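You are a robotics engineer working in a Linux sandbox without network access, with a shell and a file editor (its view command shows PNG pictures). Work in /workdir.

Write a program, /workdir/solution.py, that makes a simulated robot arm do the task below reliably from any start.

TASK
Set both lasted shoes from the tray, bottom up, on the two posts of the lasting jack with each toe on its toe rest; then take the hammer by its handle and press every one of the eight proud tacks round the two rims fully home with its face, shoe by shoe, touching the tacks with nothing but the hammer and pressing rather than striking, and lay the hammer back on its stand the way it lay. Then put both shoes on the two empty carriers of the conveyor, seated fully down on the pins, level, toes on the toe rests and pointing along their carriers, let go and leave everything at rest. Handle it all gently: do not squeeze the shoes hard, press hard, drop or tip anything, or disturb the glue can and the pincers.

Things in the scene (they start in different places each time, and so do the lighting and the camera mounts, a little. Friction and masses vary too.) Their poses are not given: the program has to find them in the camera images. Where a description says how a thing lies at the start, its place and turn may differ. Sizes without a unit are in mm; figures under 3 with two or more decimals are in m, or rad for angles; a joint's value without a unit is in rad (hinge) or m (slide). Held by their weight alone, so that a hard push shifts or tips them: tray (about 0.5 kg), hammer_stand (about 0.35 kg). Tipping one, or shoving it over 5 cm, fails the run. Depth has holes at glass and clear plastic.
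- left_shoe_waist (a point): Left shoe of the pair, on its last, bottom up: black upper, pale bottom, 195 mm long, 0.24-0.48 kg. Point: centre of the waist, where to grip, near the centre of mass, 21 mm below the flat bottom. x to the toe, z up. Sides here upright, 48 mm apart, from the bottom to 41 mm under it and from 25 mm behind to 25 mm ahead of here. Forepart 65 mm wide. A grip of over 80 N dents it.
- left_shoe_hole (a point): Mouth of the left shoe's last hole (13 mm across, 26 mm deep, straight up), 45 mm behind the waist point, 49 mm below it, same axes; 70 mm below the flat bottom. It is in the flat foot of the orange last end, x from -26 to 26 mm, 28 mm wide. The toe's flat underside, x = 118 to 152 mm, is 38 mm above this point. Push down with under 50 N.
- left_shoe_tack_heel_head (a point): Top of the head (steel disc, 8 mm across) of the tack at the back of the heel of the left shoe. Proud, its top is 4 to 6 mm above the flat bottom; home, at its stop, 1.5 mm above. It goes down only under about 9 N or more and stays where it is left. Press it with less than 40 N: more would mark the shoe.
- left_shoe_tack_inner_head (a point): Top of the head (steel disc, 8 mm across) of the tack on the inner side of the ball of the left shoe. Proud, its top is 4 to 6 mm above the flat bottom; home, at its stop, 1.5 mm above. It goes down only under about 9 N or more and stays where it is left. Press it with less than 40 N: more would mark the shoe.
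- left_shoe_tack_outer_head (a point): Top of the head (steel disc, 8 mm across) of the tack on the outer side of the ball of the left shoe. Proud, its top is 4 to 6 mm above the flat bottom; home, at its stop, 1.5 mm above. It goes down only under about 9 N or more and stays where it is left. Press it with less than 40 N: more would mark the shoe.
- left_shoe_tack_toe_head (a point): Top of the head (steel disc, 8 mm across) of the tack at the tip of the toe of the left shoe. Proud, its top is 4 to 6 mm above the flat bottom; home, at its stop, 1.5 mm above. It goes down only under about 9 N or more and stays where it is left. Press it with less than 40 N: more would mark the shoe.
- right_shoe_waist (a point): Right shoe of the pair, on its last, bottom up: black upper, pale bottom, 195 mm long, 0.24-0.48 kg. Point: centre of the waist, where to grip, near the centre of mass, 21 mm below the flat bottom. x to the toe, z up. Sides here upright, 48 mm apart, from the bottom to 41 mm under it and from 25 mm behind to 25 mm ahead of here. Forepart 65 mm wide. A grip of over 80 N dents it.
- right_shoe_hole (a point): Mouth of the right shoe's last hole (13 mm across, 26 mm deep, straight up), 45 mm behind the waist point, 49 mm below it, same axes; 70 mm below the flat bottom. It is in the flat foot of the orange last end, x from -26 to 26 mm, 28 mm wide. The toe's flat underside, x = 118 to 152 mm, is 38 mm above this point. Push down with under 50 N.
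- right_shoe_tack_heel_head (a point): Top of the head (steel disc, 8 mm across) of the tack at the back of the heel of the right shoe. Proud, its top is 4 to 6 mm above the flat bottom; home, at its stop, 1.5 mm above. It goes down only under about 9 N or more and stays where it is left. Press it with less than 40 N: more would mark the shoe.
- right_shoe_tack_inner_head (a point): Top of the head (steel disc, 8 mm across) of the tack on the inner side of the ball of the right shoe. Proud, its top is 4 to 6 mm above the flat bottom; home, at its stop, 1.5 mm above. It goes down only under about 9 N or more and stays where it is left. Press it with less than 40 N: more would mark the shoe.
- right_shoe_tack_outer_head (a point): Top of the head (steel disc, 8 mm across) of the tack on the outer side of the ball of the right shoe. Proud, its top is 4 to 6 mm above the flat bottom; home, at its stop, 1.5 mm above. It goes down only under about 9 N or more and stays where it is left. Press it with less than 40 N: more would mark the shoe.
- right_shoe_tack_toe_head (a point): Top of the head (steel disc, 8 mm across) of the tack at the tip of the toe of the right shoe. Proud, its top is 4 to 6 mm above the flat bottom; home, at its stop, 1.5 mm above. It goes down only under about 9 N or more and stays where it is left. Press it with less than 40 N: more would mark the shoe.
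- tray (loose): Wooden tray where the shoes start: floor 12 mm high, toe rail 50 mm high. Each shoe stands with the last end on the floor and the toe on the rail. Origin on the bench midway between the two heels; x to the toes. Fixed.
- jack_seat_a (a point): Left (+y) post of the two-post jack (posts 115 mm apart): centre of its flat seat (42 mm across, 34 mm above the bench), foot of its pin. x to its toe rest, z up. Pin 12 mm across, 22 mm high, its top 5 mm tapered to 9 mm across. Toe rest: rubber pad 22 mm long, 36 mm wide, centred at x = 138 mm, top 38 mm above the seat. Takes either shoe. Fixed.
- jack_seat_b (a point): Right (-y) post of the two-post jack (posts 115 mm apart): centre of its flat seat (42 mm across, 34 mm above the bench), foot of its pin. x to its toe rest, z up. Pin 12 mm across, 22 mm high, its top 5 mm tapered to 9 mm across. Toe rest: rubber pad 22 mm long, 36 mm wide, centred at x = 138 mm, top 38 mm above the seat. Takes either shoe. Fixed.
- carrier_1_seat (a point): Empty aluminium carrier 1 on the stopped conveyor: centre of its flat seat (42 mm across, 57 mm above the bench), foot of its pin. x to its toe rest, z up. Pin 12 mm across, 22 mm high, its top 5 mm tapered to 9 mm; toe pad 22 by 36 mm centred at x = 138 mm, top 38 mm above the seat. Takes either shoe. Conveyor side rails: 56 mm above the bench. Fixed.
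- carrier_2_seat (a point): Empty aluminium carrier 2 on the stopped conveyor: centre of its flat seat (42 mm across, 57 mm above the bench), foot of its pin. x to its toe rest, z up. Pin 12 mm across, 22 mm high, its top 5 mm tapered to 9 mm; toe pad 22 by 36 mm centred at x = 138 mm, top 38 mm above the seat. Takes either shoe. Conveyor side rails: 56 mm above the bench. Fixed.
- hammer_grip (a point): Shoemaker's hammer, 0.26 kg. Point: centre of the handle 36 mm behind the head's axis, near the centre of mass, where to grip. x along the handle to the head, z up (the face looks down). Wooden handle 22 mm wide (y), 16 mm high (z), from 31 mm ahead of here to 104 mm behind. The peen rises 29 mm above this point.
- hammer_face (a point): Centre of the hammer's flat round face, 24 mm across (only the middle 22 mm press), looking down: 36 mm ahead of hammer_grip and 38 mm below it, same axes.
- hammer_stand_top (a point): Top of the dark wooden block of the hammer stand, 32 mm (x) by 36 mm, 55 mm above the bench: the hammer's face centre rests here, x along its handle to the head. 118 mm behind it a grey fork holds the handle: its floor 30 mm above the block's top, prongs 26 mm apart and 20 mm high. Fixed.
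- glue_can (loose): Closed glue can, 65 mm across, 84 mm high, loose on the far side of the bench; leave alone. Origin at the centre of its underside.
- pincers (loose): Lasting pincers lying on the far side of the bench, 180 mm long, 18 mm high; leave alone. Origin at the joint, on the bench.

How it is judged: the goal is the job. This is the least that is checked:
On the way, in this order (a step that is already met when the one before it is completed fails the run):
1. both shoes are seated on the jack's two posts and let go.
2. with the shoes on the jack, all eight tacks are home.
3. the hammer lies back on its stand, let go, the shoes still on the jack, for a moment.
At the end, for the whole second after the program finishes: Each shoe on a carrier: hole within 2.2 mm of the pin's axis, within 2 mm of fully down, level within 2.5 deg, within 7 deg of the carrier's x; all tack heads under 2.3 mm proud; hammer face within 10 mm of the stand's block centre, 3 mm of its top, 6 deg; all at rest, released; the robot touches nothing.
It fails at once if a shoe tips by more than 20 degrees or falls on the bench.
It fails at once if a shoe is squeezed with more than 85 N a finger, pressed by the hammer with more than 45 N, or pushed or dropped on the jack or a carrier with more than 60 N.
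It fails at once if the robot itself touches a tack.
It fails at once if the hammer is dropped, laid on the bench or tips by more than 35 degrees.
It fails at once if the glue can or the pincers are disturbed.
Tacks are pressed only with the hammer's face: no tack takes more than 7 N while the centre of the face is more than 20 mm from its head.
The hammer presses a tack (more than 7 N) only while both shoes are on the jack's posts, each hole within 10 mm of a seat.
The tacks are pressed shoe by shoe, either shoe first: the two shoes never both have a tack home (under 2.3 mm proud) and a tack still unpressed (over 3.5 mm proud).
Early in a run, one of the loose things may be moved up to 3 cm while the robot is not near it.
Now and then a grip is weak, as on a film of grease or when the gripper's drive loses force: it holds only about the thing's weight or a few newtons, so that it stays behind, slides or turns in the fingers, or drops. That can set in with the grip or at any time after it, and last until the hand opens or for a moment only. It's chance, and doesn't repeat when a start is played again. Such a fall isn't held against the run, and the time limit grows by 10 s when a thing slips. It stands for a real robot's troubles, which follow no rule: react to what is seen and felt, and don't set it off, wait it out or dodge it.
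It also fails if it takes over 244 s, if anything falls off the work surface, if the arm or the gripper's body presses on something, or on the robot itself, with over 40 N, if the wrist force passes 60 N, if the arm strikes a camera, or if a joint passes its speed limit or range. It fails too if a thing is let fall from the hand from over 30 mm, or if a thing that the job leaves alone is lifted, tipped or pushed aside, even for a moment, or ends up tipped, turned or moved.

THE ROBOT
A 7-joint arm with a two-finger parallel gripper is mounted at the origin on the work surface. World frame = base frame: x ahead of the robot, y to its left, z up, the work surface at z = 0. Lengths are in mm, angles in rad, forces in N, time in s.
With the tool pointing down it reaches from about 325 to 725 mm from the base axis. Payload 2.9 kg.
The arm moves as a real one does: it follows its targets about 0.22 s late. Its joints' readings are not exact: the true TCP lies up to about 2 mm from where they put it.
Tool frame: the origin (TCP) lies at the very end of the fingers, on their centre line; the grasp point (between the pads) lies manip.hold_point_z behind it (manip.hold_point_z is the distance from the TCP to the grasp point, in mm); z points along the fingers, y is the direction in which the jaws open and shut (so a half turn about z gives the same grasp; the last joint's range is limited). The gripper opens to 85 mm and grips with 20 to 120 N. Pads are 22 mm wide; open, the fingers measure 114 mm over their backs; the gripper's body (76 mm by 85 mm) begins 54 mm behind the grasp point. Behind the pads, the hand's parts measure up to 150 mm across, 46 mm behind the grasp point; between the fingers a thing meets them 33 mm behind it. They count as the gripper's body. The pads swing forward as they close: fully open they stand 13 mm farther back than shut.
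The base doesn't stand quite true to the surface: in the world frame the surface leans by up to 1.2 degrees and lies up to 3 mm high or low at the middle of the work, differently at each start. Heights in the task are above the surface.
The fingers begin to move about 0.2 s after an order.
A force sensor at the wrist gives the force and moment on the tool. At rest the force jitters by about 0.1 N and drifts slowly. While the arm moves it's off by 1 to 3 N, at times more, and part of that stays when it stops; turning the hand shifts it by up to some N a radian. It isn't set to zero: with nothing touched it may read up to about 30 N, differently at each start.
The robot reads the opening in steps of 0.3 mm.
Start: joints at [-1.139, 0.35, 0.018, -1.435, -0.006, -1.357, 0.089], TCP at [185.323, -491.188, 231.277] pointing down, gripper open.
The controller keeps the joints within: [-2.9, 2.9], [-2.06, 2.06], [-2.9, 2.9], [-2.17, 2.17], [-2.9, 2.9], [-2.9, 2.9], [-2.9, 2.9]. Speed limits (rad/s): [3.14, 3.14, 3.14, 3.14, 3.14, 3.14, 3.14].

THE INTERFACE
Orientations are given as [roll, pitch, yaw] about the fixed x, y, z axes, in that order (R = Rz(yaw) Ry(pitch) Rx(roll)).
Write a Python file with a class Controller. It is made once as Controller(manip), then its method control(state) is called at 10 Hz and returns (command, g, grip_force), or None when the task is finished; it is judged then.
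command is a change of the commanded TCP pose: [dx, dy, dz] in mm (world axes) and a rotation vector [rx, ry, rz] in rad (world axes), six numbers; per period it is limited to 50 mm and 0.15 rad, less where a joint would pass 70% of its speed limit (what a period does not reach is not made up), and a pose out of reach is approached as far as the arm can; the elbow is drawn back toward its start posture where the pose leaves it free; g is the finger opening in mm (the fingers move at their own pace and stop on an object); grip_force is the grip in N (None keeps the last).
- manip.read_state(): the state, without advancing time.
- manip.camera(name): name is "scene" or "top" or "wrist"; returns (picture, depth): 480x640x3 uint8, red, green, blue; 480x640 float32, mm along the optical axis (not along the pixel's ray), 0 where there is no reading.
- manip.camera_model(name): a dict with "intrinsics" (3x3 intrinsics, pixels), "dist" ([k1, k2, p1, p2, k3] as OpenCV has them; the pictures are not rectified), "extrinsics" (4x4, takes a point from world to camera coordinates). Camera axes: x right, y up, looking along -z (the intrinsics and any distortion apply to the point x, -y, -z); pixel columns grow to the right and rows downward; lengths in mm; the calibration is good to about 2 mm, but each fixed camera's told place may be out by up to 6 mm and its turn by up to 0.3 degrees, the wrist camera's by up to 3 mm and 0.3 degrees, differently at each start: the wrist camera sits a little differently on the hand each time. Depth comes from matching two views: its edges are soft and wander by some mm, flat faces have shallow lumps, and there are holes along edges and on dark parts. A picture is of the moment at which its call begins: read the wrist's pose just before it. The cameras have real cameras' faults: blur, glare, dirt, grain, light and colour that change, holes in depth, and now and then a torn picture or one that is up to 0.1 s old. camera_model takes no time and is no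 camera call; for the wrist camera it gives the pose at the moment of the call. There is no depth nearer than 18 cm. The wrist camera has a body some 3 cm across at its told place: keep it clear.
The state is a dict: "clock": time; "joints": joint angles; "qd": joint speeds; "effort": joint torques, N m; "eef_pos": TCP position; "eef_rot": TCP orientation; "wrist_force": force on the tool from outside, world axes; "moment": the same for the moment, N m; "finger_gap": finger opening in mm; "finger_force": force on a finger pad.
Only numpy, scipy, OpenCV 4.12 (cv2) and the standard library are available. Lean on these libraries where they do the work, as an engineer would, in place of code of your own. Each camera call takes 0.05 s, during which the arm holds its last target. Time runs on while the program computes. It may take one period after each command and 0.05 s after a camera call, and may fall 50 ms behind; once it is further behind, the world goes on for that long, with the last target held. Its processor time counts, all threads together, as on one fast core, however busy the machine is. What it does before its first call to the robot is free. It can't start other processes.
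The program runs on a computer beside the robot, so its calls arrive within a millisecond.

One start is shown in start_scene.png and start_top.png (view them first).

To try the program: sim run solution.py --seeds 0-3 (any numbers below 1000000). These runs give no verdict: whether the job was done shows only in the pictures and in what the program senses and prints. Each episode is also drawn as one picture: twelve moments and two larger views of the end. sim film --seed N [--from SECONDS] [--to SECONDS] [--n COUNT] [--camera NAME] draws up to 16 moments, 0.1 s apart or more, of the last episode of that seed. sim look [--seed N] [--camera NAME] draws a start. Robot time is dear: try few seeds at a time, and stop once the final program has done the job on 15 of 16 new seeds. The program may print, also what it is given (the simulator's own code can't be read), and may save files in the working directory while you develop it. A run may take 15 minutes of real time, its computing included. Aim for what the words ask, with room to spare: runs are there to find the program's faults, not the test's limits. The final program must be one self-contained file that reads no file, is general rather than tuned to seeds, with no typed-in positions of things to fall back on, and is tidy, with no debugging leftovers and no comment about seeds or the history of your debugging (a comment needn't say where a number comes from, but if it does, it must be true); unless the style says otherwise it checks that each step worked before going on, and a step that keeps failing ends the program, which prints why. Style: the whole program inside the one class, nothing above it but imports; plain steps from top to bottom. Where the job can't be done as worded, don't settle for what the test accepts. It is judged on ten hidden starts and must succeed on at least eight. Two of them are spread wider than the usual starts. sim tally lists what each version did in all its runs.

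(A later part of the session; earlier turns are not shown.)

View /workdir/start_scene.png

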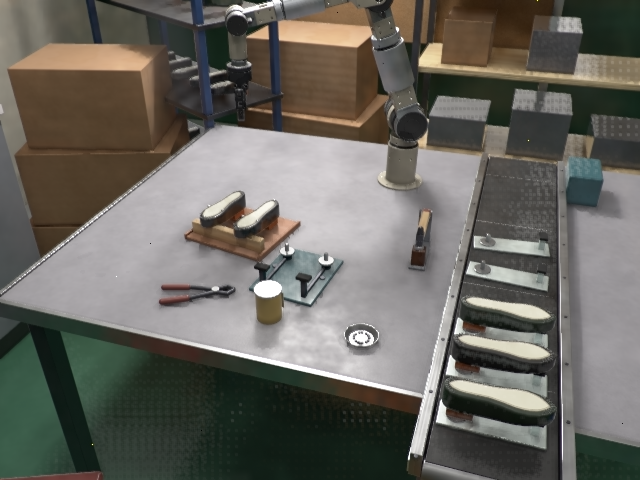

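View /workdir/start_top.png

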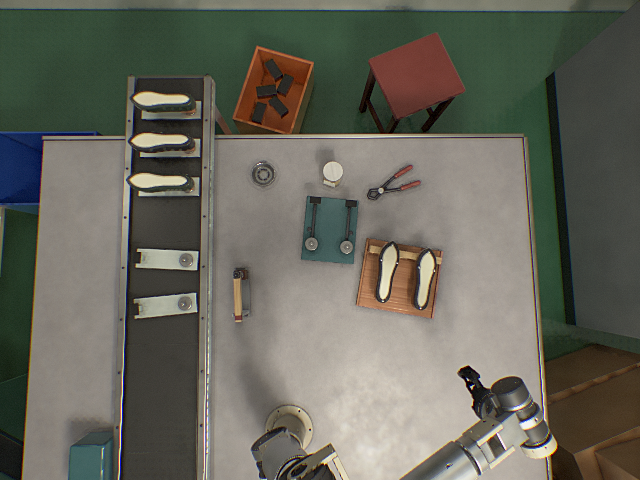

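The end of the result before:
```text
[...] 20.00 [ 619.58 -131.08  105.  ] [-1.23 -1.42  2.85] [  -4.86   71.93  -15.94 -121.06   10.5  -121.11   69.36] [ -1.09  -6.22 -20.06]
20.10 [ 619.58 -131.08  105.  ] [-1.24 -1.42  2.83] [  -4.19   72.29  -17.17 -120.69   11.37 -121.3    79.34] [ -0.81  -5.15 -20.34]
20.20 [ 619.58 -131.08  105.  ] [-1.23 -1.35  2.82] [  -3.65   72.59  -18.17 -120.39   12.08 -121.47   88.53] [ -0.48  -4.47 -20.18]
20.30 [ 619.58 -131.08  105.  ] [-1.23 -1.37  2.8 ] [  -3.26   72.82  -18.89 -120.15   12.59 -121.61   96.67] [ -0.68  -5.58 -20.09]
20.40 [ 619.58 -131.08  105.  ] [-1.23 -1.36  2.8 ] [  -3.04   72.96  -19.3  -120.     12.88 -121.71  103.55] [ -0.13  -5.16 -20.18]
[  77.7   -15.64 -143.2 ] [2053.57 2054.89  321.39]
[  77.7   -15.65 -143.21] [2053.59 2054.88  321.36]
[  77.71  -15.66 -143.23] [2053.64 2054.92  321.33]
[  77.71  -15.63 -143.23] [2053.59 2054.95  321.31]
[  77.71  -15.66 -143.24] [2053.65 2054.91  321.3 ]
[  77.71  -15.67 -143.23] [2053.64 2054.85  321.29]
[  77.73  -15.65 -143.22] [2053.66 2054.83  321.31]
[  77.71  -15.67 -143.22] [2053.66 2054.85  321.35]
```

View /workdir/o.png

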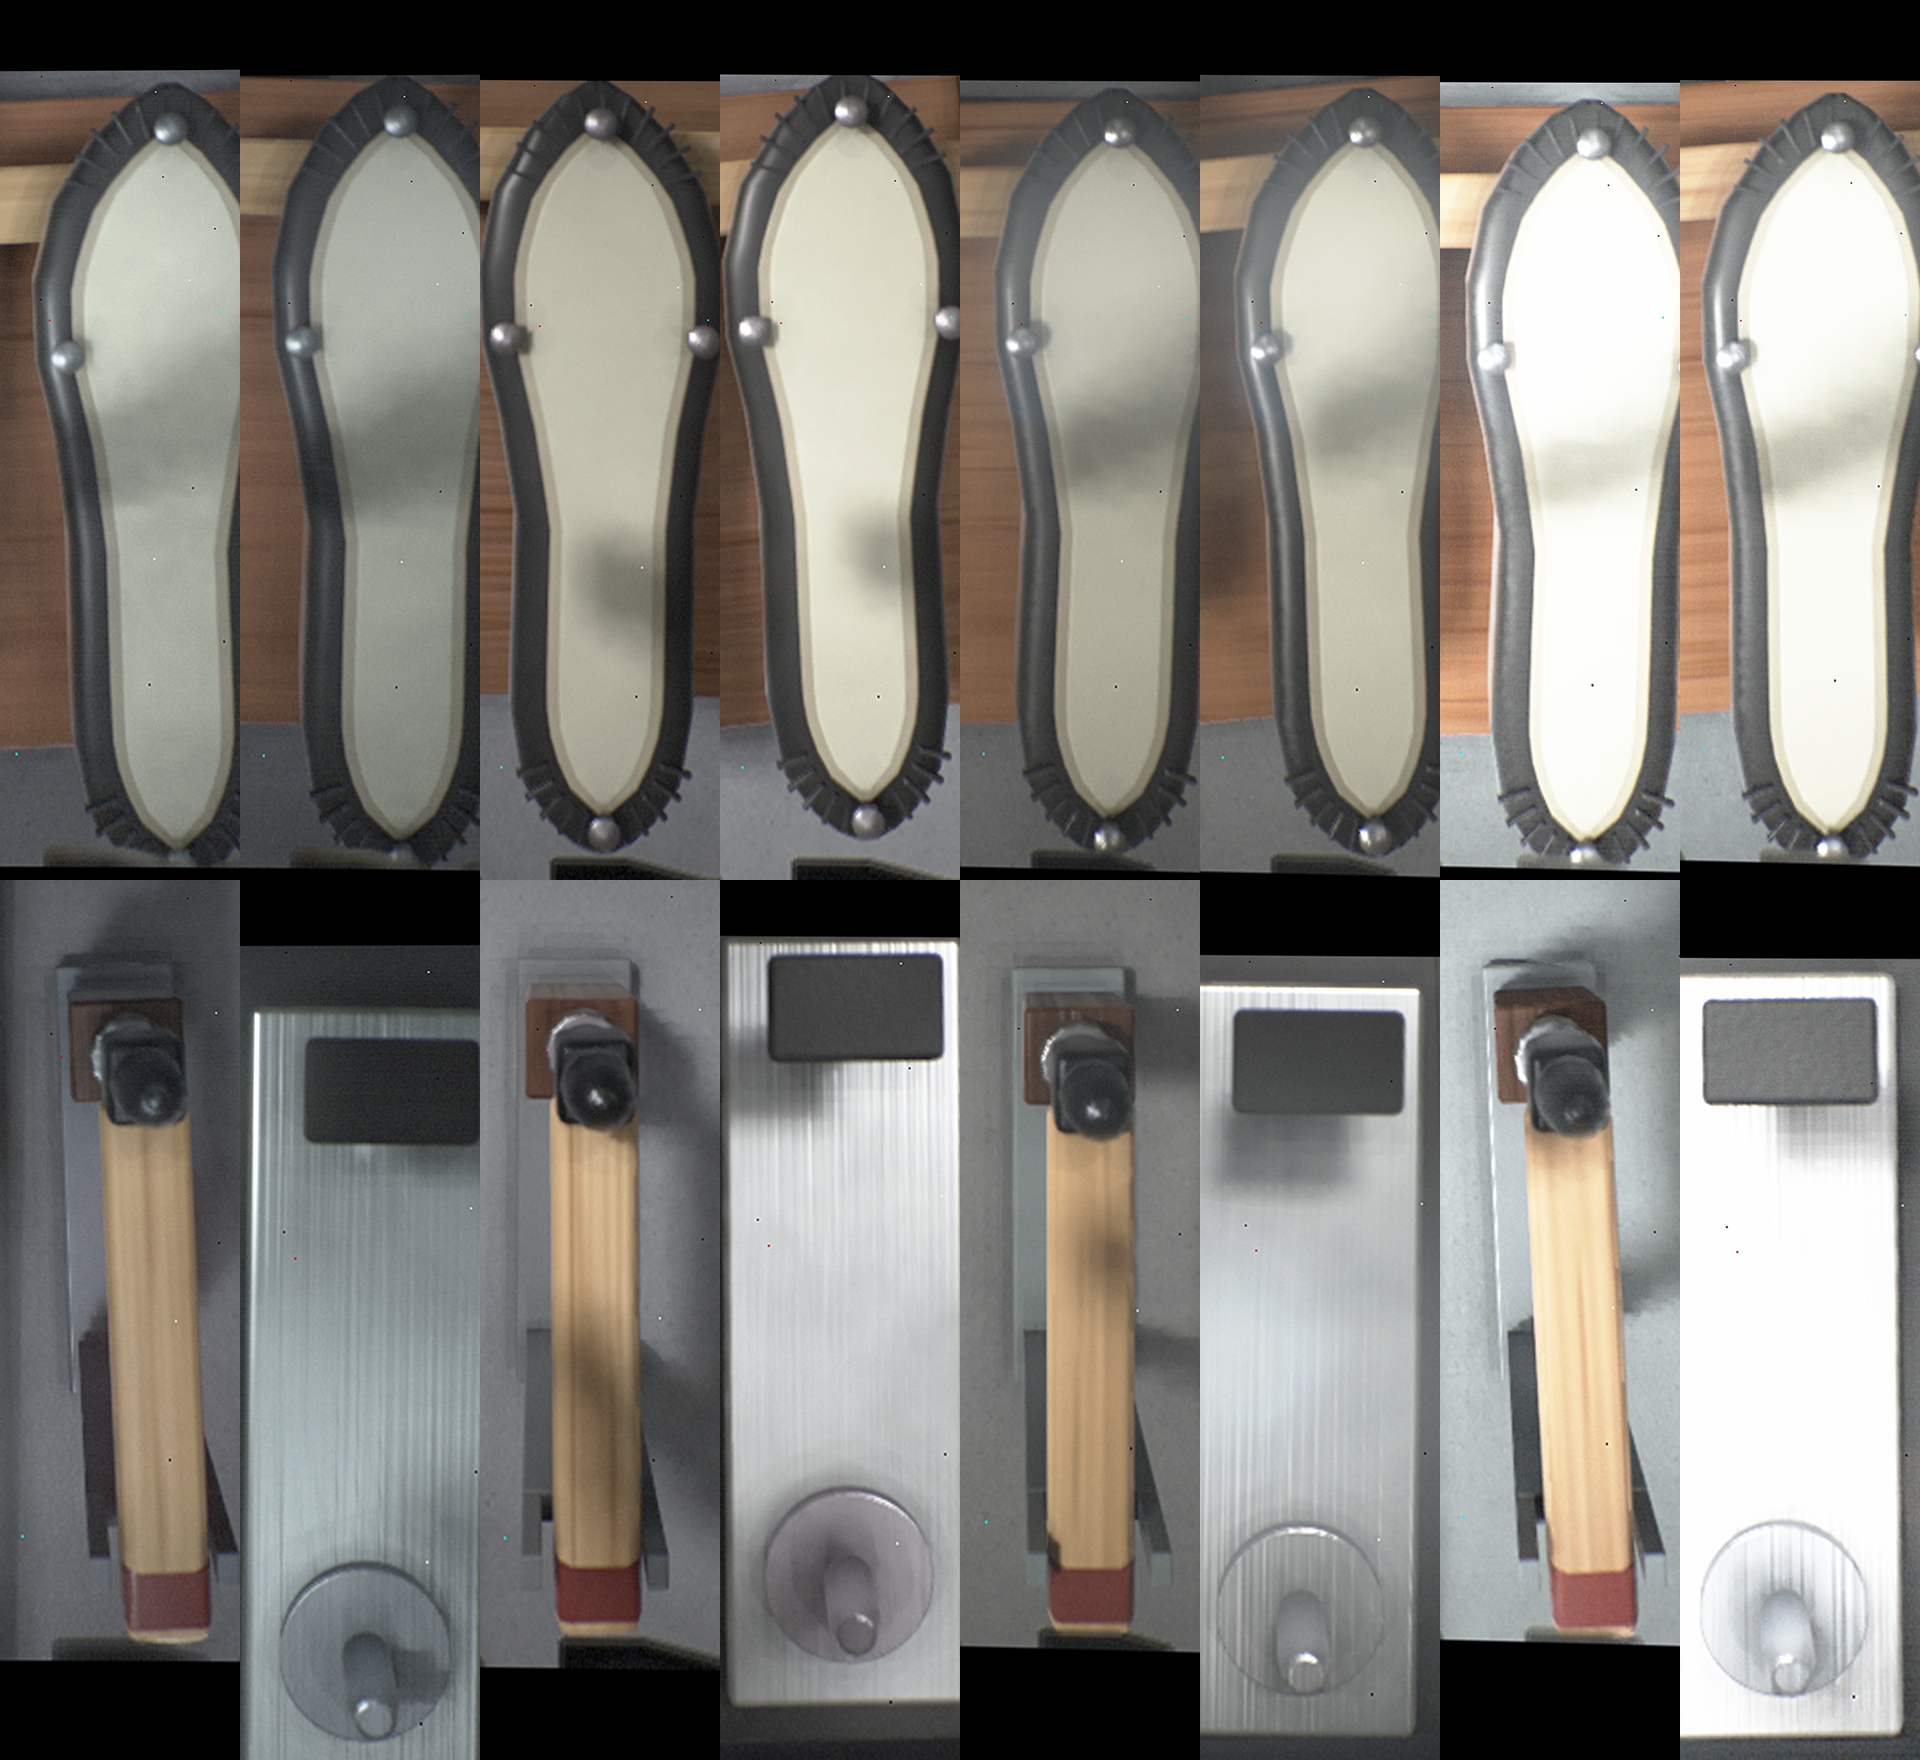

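```bash
cd /workdir; cat > lib.py <<'E'
import pickle,glob,cv2,numpy as np
from scipy.spatial.transform import Rotation as Ro
from scipy.optimize import least_squares
from scipy import ndimage as ni
np.set_printoptions(precision=2,suppress=True,linewidth=200)
def pose(x=0,y=0,z=0,r=0,p=0,w=0):
    T=np.eye(4);T[:3,:3]=Ro.from_euler('xyz',[r,p,w]).as_matrix();T[:3,3]=x,y,z;return T
def vec(T): return np.r_[T[:3,3],np.degrees(Ro.from_matrix(T[:3,:3]).as_euler('xyz'))]
def proj(cm,T,P):
    M=cm['extrinsics']@T;Q=(P.reshape(-1,3)@M[:3,:3].T+M[:3,3])*[1,-1,-1]
    return cv2.projectPoints(Q,np.zeros(3),np.zeros(3),cm['intrinsics'],cm['dist'])[0].reshape(*P.shape[:-1],2)
def cloud(cm,de):
    v,u=np.mgrid[:480,:640];n=cv2.undistortPoints(np.stack([u,v],-1).reshape(-1,1,2).astype('f'),cm['intrinsics'],cm['dist']).reshape(480,640,2)
    return (np.stack([n[...,0]*de,-n[...,1]*de,-de,de*0+1],-1)@np.linalg.inv(cm['extrinsics']).T)[...,:3]
def rect(cm,im,T,z,x0,x1,w,s=4):
    X,Y=np.meshgrid(np.arange(x1,x0,-1/s),np.arange(w,-w,-1/s),indexing='ij')
    return cv2.remap(im,proj(cm,T,np.stack([X,Y,X*0+z],-1)).astype('f'),None,cv2.INTER_CUBIC)
def onbench(c,o,h):
    n=np.r_[-c[:2],1];n/=np.linalg.norm(n);B=np.eye(4);B[:3,:3]=Ro.from_rotvec(np.cross([0,0,1],n)).as_matrix()
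    T=B@pose(w=o[2]);T[:3,3]=o[0],o[1],c[:2]@o[:2]+c[2]+h;return T
def edges(cm,im,T,P,N,r):
    s=np.arange(-r,r+.01,.2);g=cv2.GaussianBlur(cv2.medianBlur(im,3).astype('f').mean(2),(0,0),.7)
    uv=proj(cm,T,P[:,None]+N[:,None]*s[:,None]).astype('f');v=cv2.remap(g,uv,None,cv2.INTER_LINEAR,borderMode=cv2.BORDER_REPLICATE)
    d=-ni.gaussian_filter1d(v,1.5,axis=1,order=1);k=d.argmax(1).clip(1,len(s)-2);i=np.arange(len(P))
    a,b,c=d[i,k-1],d[i,k],d[i,k+1];return s[k]+.2*np.clip(.5*(a-c)/(a-2*b+c-1e-6),-1,1),b
def fit(cm,im,T,P,N,sig,rs=(4,2,1.5)):
    T0=T;x=np.zeros(6)
    for r in rs:
        e,w=edges(cm,im,T,P,N,r);uv=proj(cm,T,P+N*e[:,None]);t=proj(cm,T,P+N*e[:,None]+np.cross(N,[0,0,1]))-uv;n=t[:,::-1]*[1,-1];n/=np.linalg.norm(n,axis=1)[:,None]
        k=w>.3*np.median(w)
        x=least_squares(lambda x:np.r_[((proj(cm,T0@pose(*x),P[k])-uv[k])*n[k]).sum(1),x/sig],x,loss='cauchy',x_scale=[1,1,1,.01,.01,.01]).x;T=T0@pose(*x)
    return T,edges(cm,im,T,P,N,1.5)[0]
def circle(cx,cy,z,r,n=40):
    a=np.arange(n)*2*np.pi/n;N=np.c_[np.cos(a),np.sin(a),0*a];return N*r+[cx,cy,z],N
E
cat > v4.py <<'E'
from lib import *
Pa,N=circle(0,57.5,0,21);Pb,_=circle(0,-57.5,0,21);P=np.r_[Pa,Pb];N=np.r_[N,N]
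for f in sorted(glob.glob('d/w_*.pkl')):
    log,pics,F=pickle.load(open(f,'rb'));print(f)
    T0=onbench(F['plane'],F['jack'],34)
    for n,st,cm,im,de in pics:
        C=cloud(cm,de);c=F['plane'];h=C[...,2]-C[...,:2]@c[:2]-c[2];k=(de>0)&(abs(h)<9)
        if n=='jack':
            T,e=fit(cm,im,T0,P,N,np.array([30,30,30,.001,.001,.3]),(12,6,3,1.5))
            L=(C-T[:3,3])@T[:3,:3];rr=np.hypot(L[...,0],abs(L[...,1])-57.5);m=(de>0)&(rr>13)&(rr<17)
            print(vec(np.linalg.inv(T0)@T),'e',np.median(e).round(2),np.median(abs(e)).round(2),'seat depth',np.median(L[...,2][m]).round(2),'bench',np.median(h[k]).round(2))
        elif k.sum()>3000:print(n,'bench',np.median(h[k]).round(2))
    n,st,cm,im,de=pics[4];T=pose(*st['eef_pos'],*st['eef_rot'])
    im=cv2.resize(im,None,fx=2,fy=2)
    for y in (-42.7,42.7):
        for p in proj(cm,T,np.array([[11,y,-13.],[-11,y,-13],[11,y,-50]])):cv2.circle(im,tuple((p*2+.5).astype(int)),2,(255,0,0),-1)
    cv2.imwrite('f%s.png'%f[4:7],im[600:,:,::-1])
cv2.imwrite('o.png',np.vstack([cv2.imread(f) for f in glob.glob('f???.png')]))
E
python3 v4.py
```

View /workdir/o.png

```text
d/w_509.pkl
shoe bench 5.65
shoe bench 5.53
shoe bench 4.87
shoe bench 4.71
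[  0.44 -11.71   2.47  -0.    -0.     0.7 ] e -0.09 0.11 seat depth 1.13 bench 3.65
[  0.7  -11.81   2.63  -0.01  -0.     0.69] e -0.07 0.09 seat depth 0.82 bench 3.5
[-0.29 -2.14 -3.99 -0.   -0.   -0.89] e 0.07 1.1 seat depth 5.85 bench 3.62
[  0.7  -11.82   2.62  -0.01  -0.     0.67] e -0.06 0.08 seat depth 0.74 bench 3.45
[  3.12 -10.66   2.61   0.     0.     0.68] e -0.01 0.09 seat depth 0.72 bench 3.42
[  0.52 -11.69   2.46  -0.     0.     0.7 ] e -0.03 0.08 seat depth 1.05 bench 3.68
ham bench 3.19
ham bench 3.0
car bench 3.66
car bench 3.45
d/w_540.pkl
shoe bench -1.08
shoe bench -0.86
shoe bench -2.44
shoe bench -2.77
[-0.03  1.98 -1.8   0.   -0.   -0.24] e -0.04 0.1 seat depth 0.69 bench -0.29
[ 0.13  1.83 -1.91  0.01  0.   -0.28] e -0.01 0.14 seat depth 0.68 bench -0.31
[ 1.98  2.48 -1.78  0.01  0.   -0.43] e -0.05 0.13 seat depth 0.55 bench -0.47
[ 0.11  1.81 -1.92  0.01  0.   -0.29] e -0.0 0.12 seat depth 0.61 bench -0.33
[-0.61  3.4  -1.56  0.01 -0.   -0.41] e -0.09 0.11 seat depth -0.04 bench -0.81
[ 0.01  2.12 -1.91  0.   -0.   -0.31] e -0.02 0.11 seat depth 0.88 bench -0.29
ham bench -0.54
ham bench -0.64
car bench 0.68
car bench 1.1
car bench 0.22
car bench 0.29
d/w_619.pkl
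shoe bench -3.71
shoe bench -3.36
shoe bench -3.73
shoe bench -2.95
[-9.15 -1.72 -4.15  0.   -0.   -1.22] e -0.07 0.15 seat depth -0.58 bench -4.08
[-9.11 -1.61 -4.19  0.01 -0.   -1.24] e -0.04 0.12 seat depth -0.4 bench -3.68
[-4.42 -2.43 -3.98  0.01  0.   -1.16] e 0.0 0.13 seat depth -0.57 bench -3.68
[-9.13 -1.64 -4.26  0.01 -0.   -1.27] e -0.03 0.12 seat depth -0.4 bench -3.72
[-8.49  3.   -4.09  0.   -0.   -1.23] e -0.05 0.09 seat depth -0.78 bench -3.6
[-9.15 -1.72 -4.24  0.   -0.   -1.23] e -0.03 0.12 seat depth -0.6 bench -4.01
ham bench -4.61
ham bench -4.83
car bench -4.76
car bench -4.53
car bench -4.27
car bench -4.03
d/w_628.pkl
shoe bench 0.38
shoe bench 0.0
shoe bench 0.75
shoe bench 0.75
[-7.2  -2.06 -0.84  0.01 -0.   -0.59] e 0.01 0.14 seat depth 0.82 bench 0.41
[-7.06 -2.28 -0.79  0.02  0.   -0.61] e 0.03 0.18 seat depth 0.53 bench 0.27
[-3.05 -2.77 -0.86  0.01 -0.   -0.72] e -0.08 0.13 seat depth 0.7 bench 0.51
[-7.08 -2.33 -0.87  0.02  0.   -0.62] e 0.02 0.14 seat depth 0.51 bench 0.23
[-7.11  1.43 -1.08  0.01 -0.   -0.77] e 0.1 0.17 seat depth 0.53 bench -0.24
[-7.26 -2.01 -0.93  0.01 -0.   -0.63] e 0.0 0.12 seat depth 0.78 bench 0.41
ham bench -0.63
ham bench -0.72
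car bench 0.02
car bench -0.29
car bench 1.05
```

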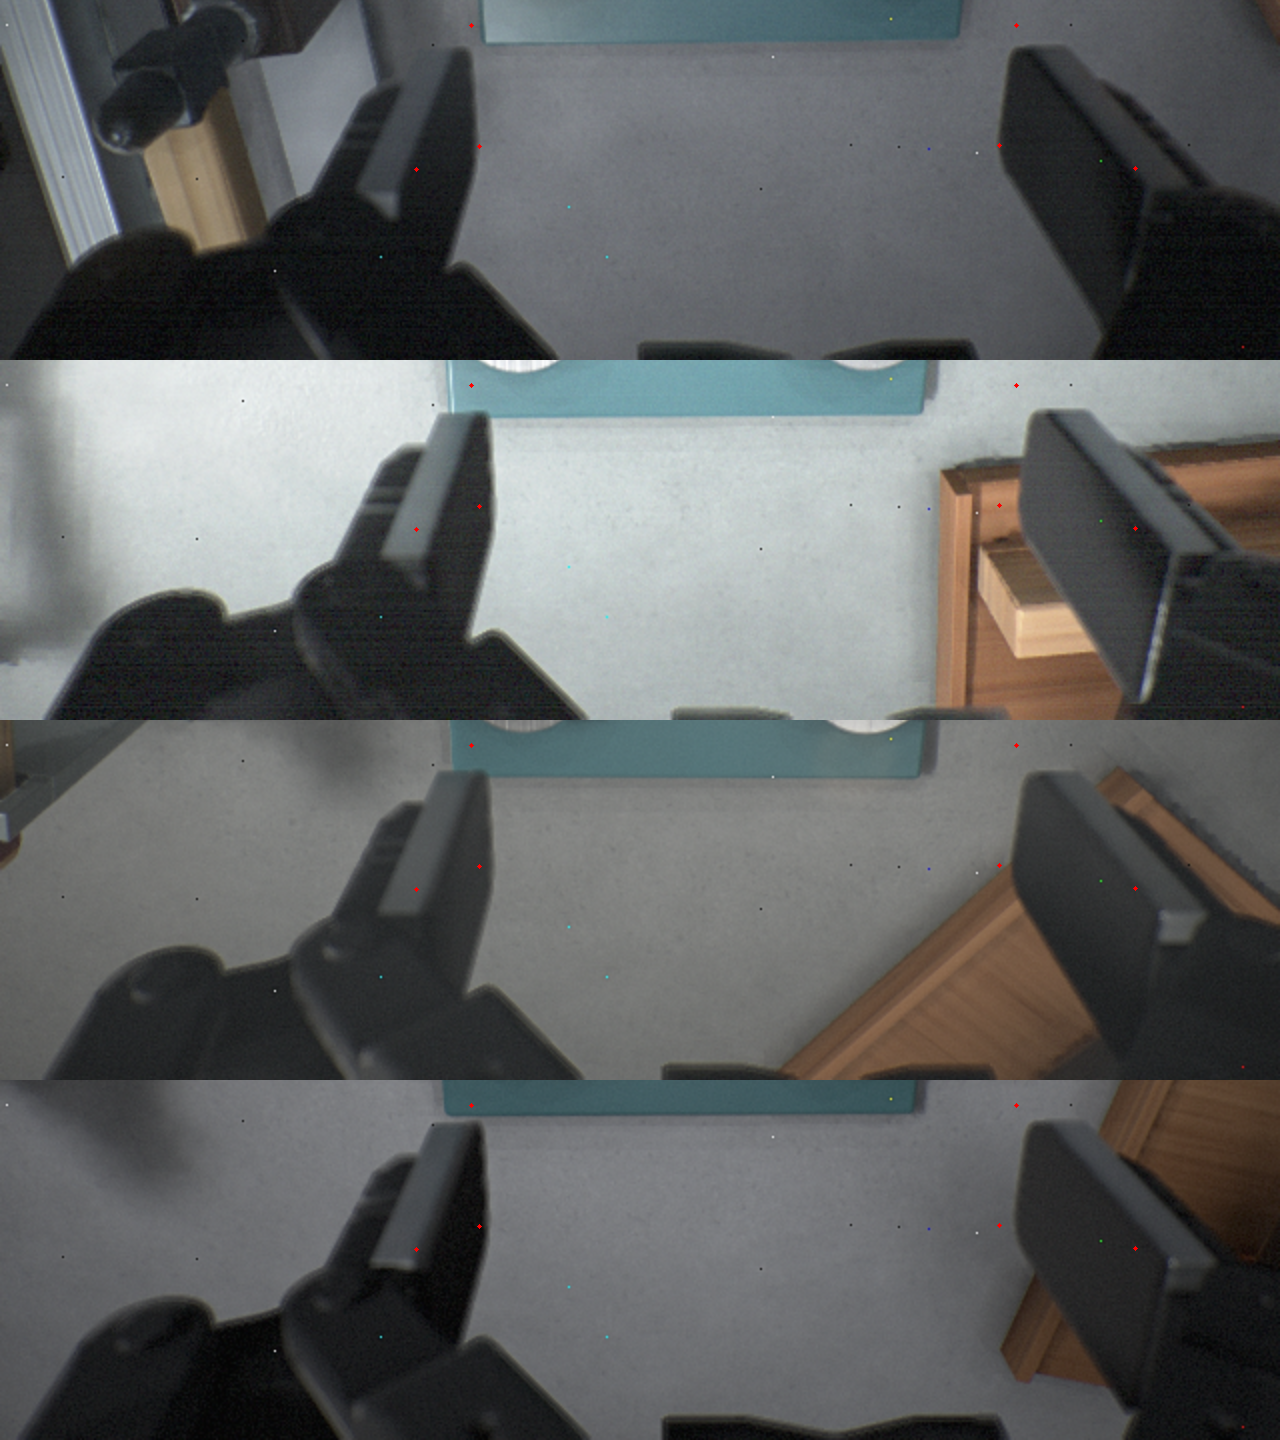

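```bash
cd /workdir; cat > v5.py <<'E'
from lib import *
D=[pickle.load(open(f,'rb')) for f in sorted(glob.glob('d/w_*.pkl'))]
# insole in a frame centred on the blob
xs=np.array([-82,-78,-74,-70,-65,-60,-55,-50,-40,-30,-20,-10,0,10,20,30,35,40,45,50,55,60,65,68,71.])+4
hw=np.interp(xs,[-82,-75,-65,-55,-25,25,40,55,70,80],[2,9,14,16,15,22,22.5,20,10,2])
xs=np.arange(-84,76,4.);hw=np.interp(xs,[-88,-80,-68,-55,-25,25,40,55,70,79],[0,8,14,16,15,22,22.5,20,10,0])
def model(xs,hw):
    d=np.gradient(hw,xs);n=np.c_[-d,np.ones(len(d)),0*d];n/=np.linalg.norm(n,axis=1)[:,None];P=np.c_[xs,hw,0*xs]
    return np.r_[P,P*[1,-1,1]],np.r_[n,n*[1,-1,1]]
V=[]
for log,pics,F in D:
  for i in (0,1):
    n,st,cm,im,de=pics[2*i];T=onbench(F['plane'],F['sh'][i],82);C=cloud(cm,de);L=(C-T[:3,3])@T[:3,:3]
    m=(de>0)&(abs(L[...,0])<60)&(abs(L[...,1])<14)&(abs(L[...,2])<12);T=T@pose(z=np.median(L[...,2][m])-.4)
    r=rect(cm,im,T,0,-110,110,45,2).astype('f').mean(2);lab,_=ni.label(cv2.morphologyEx((r>.6*np.median(r[150:300,80:100])).astype('u1'),cv2.MORPH_OPEN,np.ones((13,13))));v,u=np.nonzero(lab==lab[220,90])
    T=T@pose(110-v.mean()/2-1,45-u.mean()/2)
    V.append([cm,im,T,pics[2*i+1]])
for it in range(6):
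    P,N=model(xs,hw);E=[]
    for v in V:
        T,e=fit(v[0],v[1],v[2],P,N,np.array([30,30,.01,.001,.001,.3]),(5,3) if it<2 else (2,));v[2]=T;E.append(edges(v[0],v[1],T,P,N,3 if it<3 else 1.5)[0]/abs(N[:,1]))
    E=np.array(E);hw=hw+np.median(np.r_[E[:,:len(xs)],E[:,len(xs):]],0)
print(np.c_[xs,hw,E[:,:len(xs)].std(0)].T);print('asym',(E[:,:len(xs)]-E[:,len(xs):])[:,::3])
P,N=model(xs,hw);R=[]
for cm,im,T,p in V:
    T1,e=fit(p[2],p[3],T,P,N,np.array([30,30,30,.001,.001,.3]));T2,e2=fit(p[2],p[3],T,P,N,np.array([30,30,30,.3,.3,.3]))
    print(vec(np.linalg.inv(T)@T1),np.median(abs(e)).round(2),vec(np.linalg.inv(T)@T2))
    R.append(rect(p[2],p[3],T1,4,-110,110,40)[...,::-1])
R.append(np.mean(R,0).astype('u1'));o=np.hstack(R[::2]+[R[1]])
for x in range(-100,101,10):cv2.line(o,(0,(110-x)*4),(o.shape[1],(110-x)*4),(0,255,0) if x%50 else (0,0,255),1)
cv2.imwrite('o.png',o);pickle.dump((xs,hw),open('d/insole.pkl','wb'))
E
python3 v5.py
```

View /workdir/o.png

```text
[[-84.   -80.   -76.   -72.   -68.   -64.   -60.   -56.   -52.   -48.   -44.   -40.   -36.   -32.   -28.   -24.   -20.   -16.   -12.    -8.    -4.     0.     4.     8.    12.    16.    20.    24.
   28.    32.    36.    40.    44.    48.    52.    56.    60.    64.    68.    72.  ]
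 [ 10.95  12.37  13.58  14.22  14.66  14.75  14.82  14.78  14.78  14.77  14.81  14.74  14.68  14.7   14.62  14.64  15.07  15.53  16.1   16.68  17.2   17.77  18.53  19.39  20.29  21.16  21.86  19.31
   19.6   22.73  22.8   22.77  22.13  21.24  20.12  18.88  17.45  14.95  12.05   8.67]
 [  0.69   0.63   0.57   0.49   0.45   0.37   0.28   0.23   0.1    0.04   0.11   0.2    0.28   0.35   0.43   0.53   0.51   0.46   0.42   0.36   0.27   0.24   0.22   0.23   0.21   0.22   0.14   0.52
    0.3    0.11   0.09   0.08   0.18   0.3    0.4    0.52   0.71   0.86   0.98   1.08]]
asym [[-1.46 -0.97 -0.52 -0.03  0.57  1.11  0.81  0.42  0.42  0.37  0.12 -0.49 -1.35 -2.16]
 [ 1.22  1.01  0.53 -0.04 -0.53 -1.12 -0.88 -0.57 -0.49  0.3  -0.07  0.57  1.32  2.09]
 [ 1.29  0.89  0.53 -0.04 -0.6  -1.12 -0.9  -0.4  -0.41 -0.78 -0.09  0.57  1.46  2.07]
 [-1.28 -0.87 -0.52 -0.04  0.52  1.12  0.83  0.43  0.35  0.49  0.04 -0.46 -1.28 -2.21]
 [ 1.15  0.93  0.49 -0.03 -0.56 -0.99 -0.87 -0.49 -0.36 -0.45 -0.04  0.74  1.47  2.09]
 [-1.41 -1.03 -0.46 -0.03  0.62  1.05  0.91  0.49  0.44 -0.85  0.28 -0.41 -1.24 -2.25]
 [ 1.26  0.92  0.55  0.07 -0.51 -1.14 -0.98 -0.61 -0.54  0.31 -0.21  0.43  1.25  2.07]
 [-1.42 -0.96 -0.58 -0.    0.59  1.07  0.77  0.5   0.38  0.05  0.19 -0.57 -1.39 -2.38]]
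[ 0.76  0.02  0.44  0.   -0.    0.06] 0.24 [ 0.66  0.02  0.8   1.68 -1.12  0.23]
[ 0.73 -0.04  0.4   0.    0.   -0.04] 0.28 [ 1.04  0.06  1.75  2.64 -0.05 -0.12]
[ 0.47 -0.2   0.    0.    0.    0.02] 0.3 [  0.11   0.63   1.87 -16.06   1.89   0.22]
[-1.04 -0.24 -0.97 -0.   -0.    0.06] 0.24 [ 0.06 -0.24  1.51  6.78 -3.1   0.03]
[-0.07  0.15  0.56 -0.    0.   -0.  ] 0.3 [  0.21   0.23  -1.57 -11.3   -1.4    0.6 ]
[ 1.12  0.28  1.17  0.   -0.    0.02] 0.25 [ 1.08  0.46  3.37  4.57 -0.05 -0.11]
[ 0.96 -0.19  0.71 -0.    0.   -0.05] 0.25 [ -0.24  -0.15  -2.17 -12.91  -2.04   0.69]
[ 0.35 -0.27 -0.18  0.   -0.    0.01] 0.27 [ 0.76 -0.22  0.9   3.14 -1.35  0.16]
```

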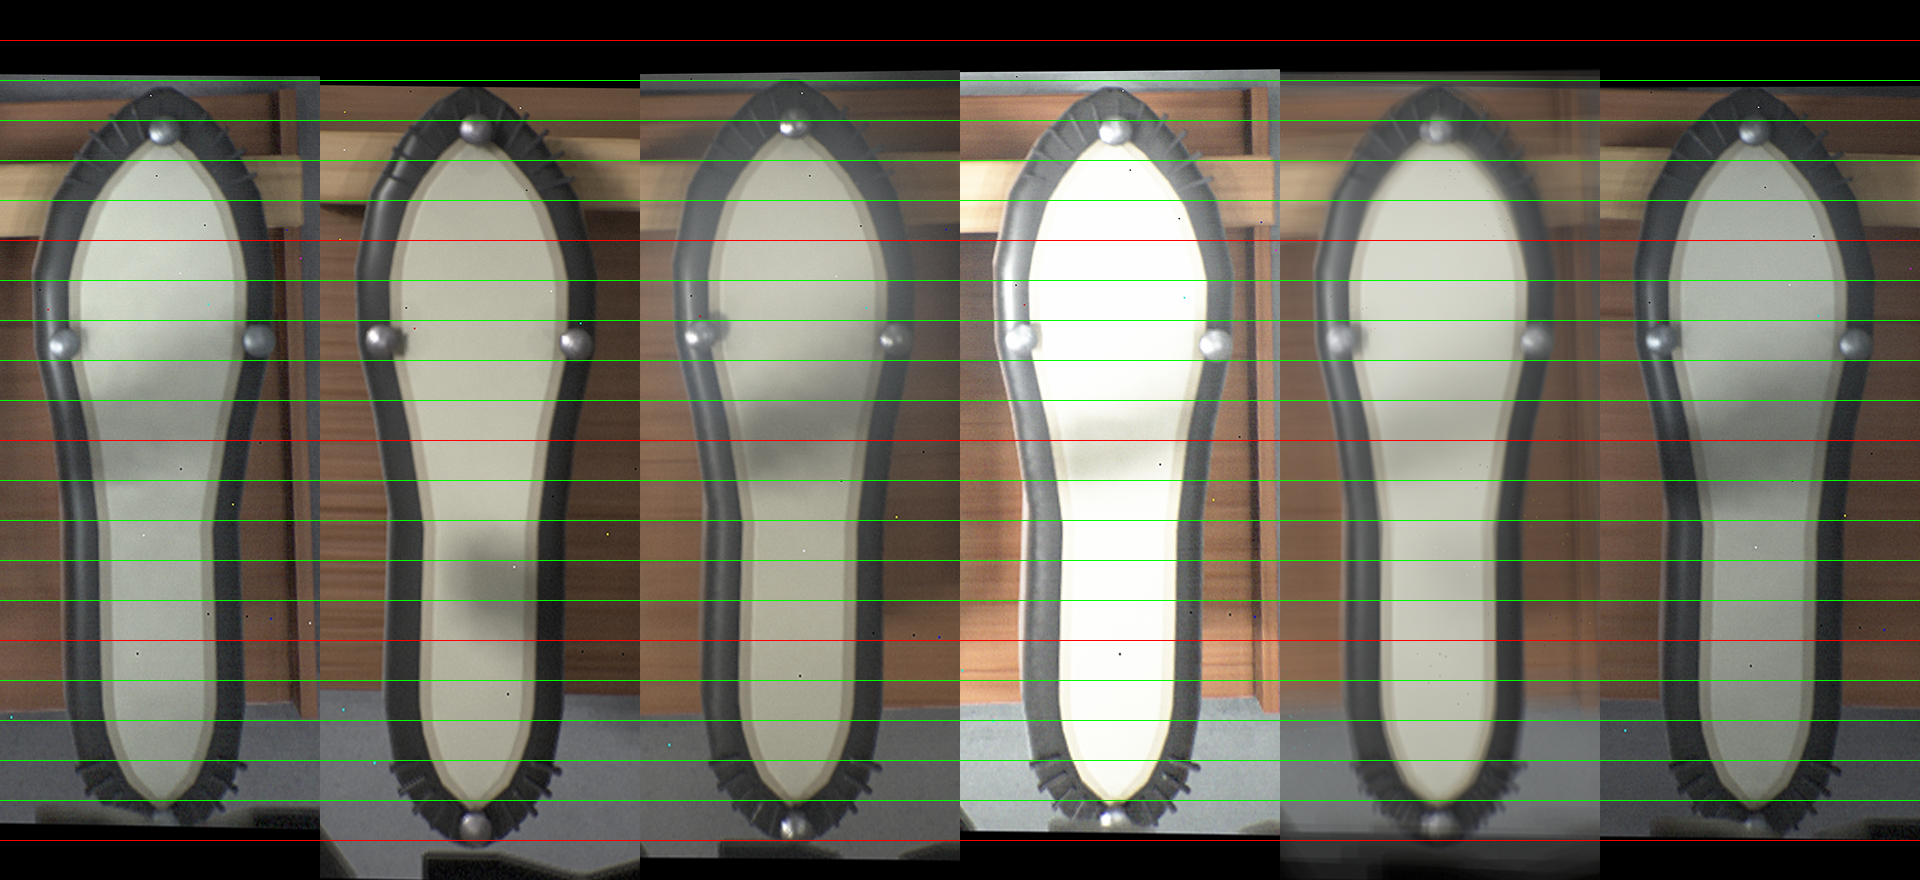

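```bash
cd /workdir; cat >> v5.py <<'E'
print('-----')
x0=xs;xs=np.array([-90,-87,-84,-80,-76,-72,-68,-60,-50,-40,-30,-22,-15,-8,0,6,12,18,33,37,41,45,50,55,60,63,66,69,72,74.])
hw=np.interp(xs,np.r_[-92,x0,77],np.r_[3,hw,3]);c=np.interp(xs,[-22,72],[0,3.6])
def model(s):
    o=[]
    for k in (1,-1):
        y=s*c+k*hw;d=np.gradient(y,xs);n=k*np.c_[-d,np.ones(len(d)),0*d];o.append((np.c_[xs,y,0*xs],n/np.linalg.norm(n,axis=1)[:,None]))
    return np.r_[o[0][0],o[1][0]],np.r_[o[0][1],o[1][1]]
for it in range(5):
    H=[];Cc=[];out=[]
    for v in V:
        r=[fit(v[0],v[1],v[2],*model(s),np.array([30,30,.01,.001,.001,.3]),(4,2)) for s in (1,-1)];k=np.argmin([abs(a[1]).mean() for a in r]);s=(1,-1)[k];v[2]=T=r[k][0]
        P,N=model(s)
        T1,e1=fit(v[3][2],v[3][3],T,P,N,np.array([30,30,30,.001,.001,.3]));out.append((s,T,T1,v,np.median(abs(e1))))
        for e in (r[k][1],e1):
            e=e/abs(N[:,1]);H.append((e[:len(xs)]+e[len(xs):])/2);Cc.append(s*(e[:len(xs)]-e[len(xs):])/2)
    hw=hw+np.median(H,0);c=c+np.median(Cc,0);k=(xs<-21)&(xs>-81);c-=np.polyval(np.polyfit(xs[k],c[k],1),xs)
print(np.c_[xs,hw,c,np.std(H,0)])
R=[]
for s,T,T1,v,e in out:
    T2,e2=fit(v[3][2],v[3][3],T,*model(s),np.array([30,30,30,.3,.3,.3]))
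    print(s,vec(np.linalg.inv(T)@T1),e.round(2),vec(np.linalg.inv(T)@T2));R.append(rect(v[0],v[1],T,4,-110,110,40)[:,::s,::-1])
a=np.mean(R,0).astype('u1')
for x in range(-100,101,10):cv2.line(a,(0,(110-x)*4),(10,(110-x)*4),(0,255,0),1)
O=[a]
for log,pics,F in D:
    n,st,cm,im,de=pics[11];T=onbench(F['plane'],F['ham'],101);C=cloud(cm,de);L=(C-T[:3,3])@T[:3,:3]
    L0=(cloud(pics[10][2],pics[10][4])-T[:3,3])@T[:3,:3]
    m=(pics[10][4]>0)&(abs(L0[...,0]+10)<35)&(abs(L0[...,1]-np.median(L0[...,1][(abs(L0[...,2])<8)&(abs(L0[...,0])<40)&(abs(L0[...,1])<30)]))<5)&(abs(L0[...,2])<12);b=(de>0)&(abs(L[...,2]+101)<9)
    print('ham top',np.median(L0[...,2][m])-np.median(L[...,2][b]));T=T@pose(z=np.median(L[...,2][b])+100.6)
    O.append(rect(cm,im,T,0,-110,110,25)[...,::-1])
    for j in (12,13,14,15):
        n,st,cm,im,de=pics[j];p=F['pin'][j//2-6];q=min(F['cp'],key=lambda c:np.linalg.norm(c-p));T=onbench(F['plane'],np.r_[p,np.arctan2(*(q-p)[::-1])],57);L=(cloud(cm,de)-T[:3,3])@T[:3,:3]
        f=lambda x0,x1,y0,y1:np.median(L[...,2][(de>0)&(L[...,0]>x0)&(L[...,0]<x1)&(L[...,1]>y0)&(L[...,1]<y1)])
        if j%2==0:print('plate',f(40,100,-12,12).round(1),'pad',(f(133,143,-8,8)-f(40,100,-12,12)).round(1),'belt',(f(40,100,-48,-42)-f(40,100,-12,12)).round(1))
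        if j==13:O.append(rect(cm,im,T@pose(z=f(40,100,-12,12)),0,-45,175,40)[...,::-1])
cv2.imwrite('o.png',np.hstack(O[:7]));pickle.dump((xs,hw,c),open('d/insole.pkl','wb'))
E
python3 v5.py | sed -n '/-----/,$p'
```

View /workdir/o.png

```text
-----
[[-90.     7.21  -0.02   0.23]
 [-87.     9.33   0.02   0.13]
 [-84.    10.75   0.01   0.11]
 [-80.    12.27   0.01   0.09]
 [-76.    13.48   0.01   0.06]
 [-72.    14.14  -0.     0.06]
 [-68.    14.61  -0.     0.04]
 [-60.    14.78  -0.     0.05]
 [-50.    14.77  -0.01   0.03]
 [-40.    14.74  -0.01   0.04]
 [-30.    14.66  -0.02   0.03]
 [-22.    14.8    0.04   0.03]
 [-15.    15.67   0.28   0.04]
 [ -8.    16.62   0.54   0.04]
 [  0.    17.73   0.84   0.04]
 [  6.    18.91   1.01   0.04]
 [ 12.    20.23   1.17   0.04]
 [ 18.    21.58   1.31   0.04]
 [ 33.    22.79   1.68   0.04]
 [ 37.    22.82   1.77   0.04]
 [ 41.    22.71   1.88   0.03]
 [ 45.    21.97   2.06   0.04]
 [ 50.    20.74   2.29   0.03]
 [ 55.    19.24   2.55   0.04]
 [ 60.    17.46   2.8    0.04]
 [ 63.    15.56   2.97   0.04]
 [ 66.    13.66   3.12   0.05]
 [ 69.    11.18   3.36   0.05]
 [ 72.     8.69   3.57   0.07]
 [ 74.     6.61   3.69   0.07]]
-1 [ 0.12 -0.12 -0.11 -0.   -0.    0.03] 0.02 [ 0.1  -0.12 -0.24 -0.46  0.03  0.03]
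1 [ 0.16 -0.06  0.1  -0.    0.    0.  ] 0.02 [ 0.2  -0.07 -0.12 -0.55  0.14 -0.03]
1 [ 0.17 -0.18 -0.09  0.    0.   -0.01] 0.02 [ 0.19 -0.19 -0.18  0.01  0.1  -0.02]
-1 [ 0.1  -0.21 -0.16  0.    0.   -0.04] 0.02 [ 0.13 -0.23 -0.14  0.44  0.03 -0.04]
1 [ 0.19  0.22  1.04  0.    0.   -0.01] 0.03 [ 0.22  0.2   0.81 -0.45  0.17 -0.05]
-1 [ 0.22  0.18  0.98  0.    0.   -0.03] 0.04 [ 0.26  0.16  0.82 -0.04  0.18 -0.06]
1 [ 0.17 -0.27 -0.03 -0.   -0.01 -0.  ] 0.03 [ 0.12 -0.25 -0.05 -0.56 -0.12  0.01]
-1 [ 0.07 -0.33 -0.38  0.    0.   -0.  ] 0.02 [ 0.07 -0.33 -0.38  0.04  0.   -0.  ]
ham top 100.67566699124798
plate -2.3 pad -0.3 belt -7.9
plate -2.4 pad -0.3 belt -8.0
ham top 101.38094358941295
plate -3.8 pad 42.2 belt -8.0
plate -3.9 pad 41.9 belt -8.0
ham top 101.15334579917234
plate -9.0 pad 41.7 belt -7.9
plate -8.6 pad 42.1 belt -7.9
ham top 101.19896053107118
plate -4.9 pad 41.8 belt -8.2
plate -4.9 pad 41.4 belt -8.3
```

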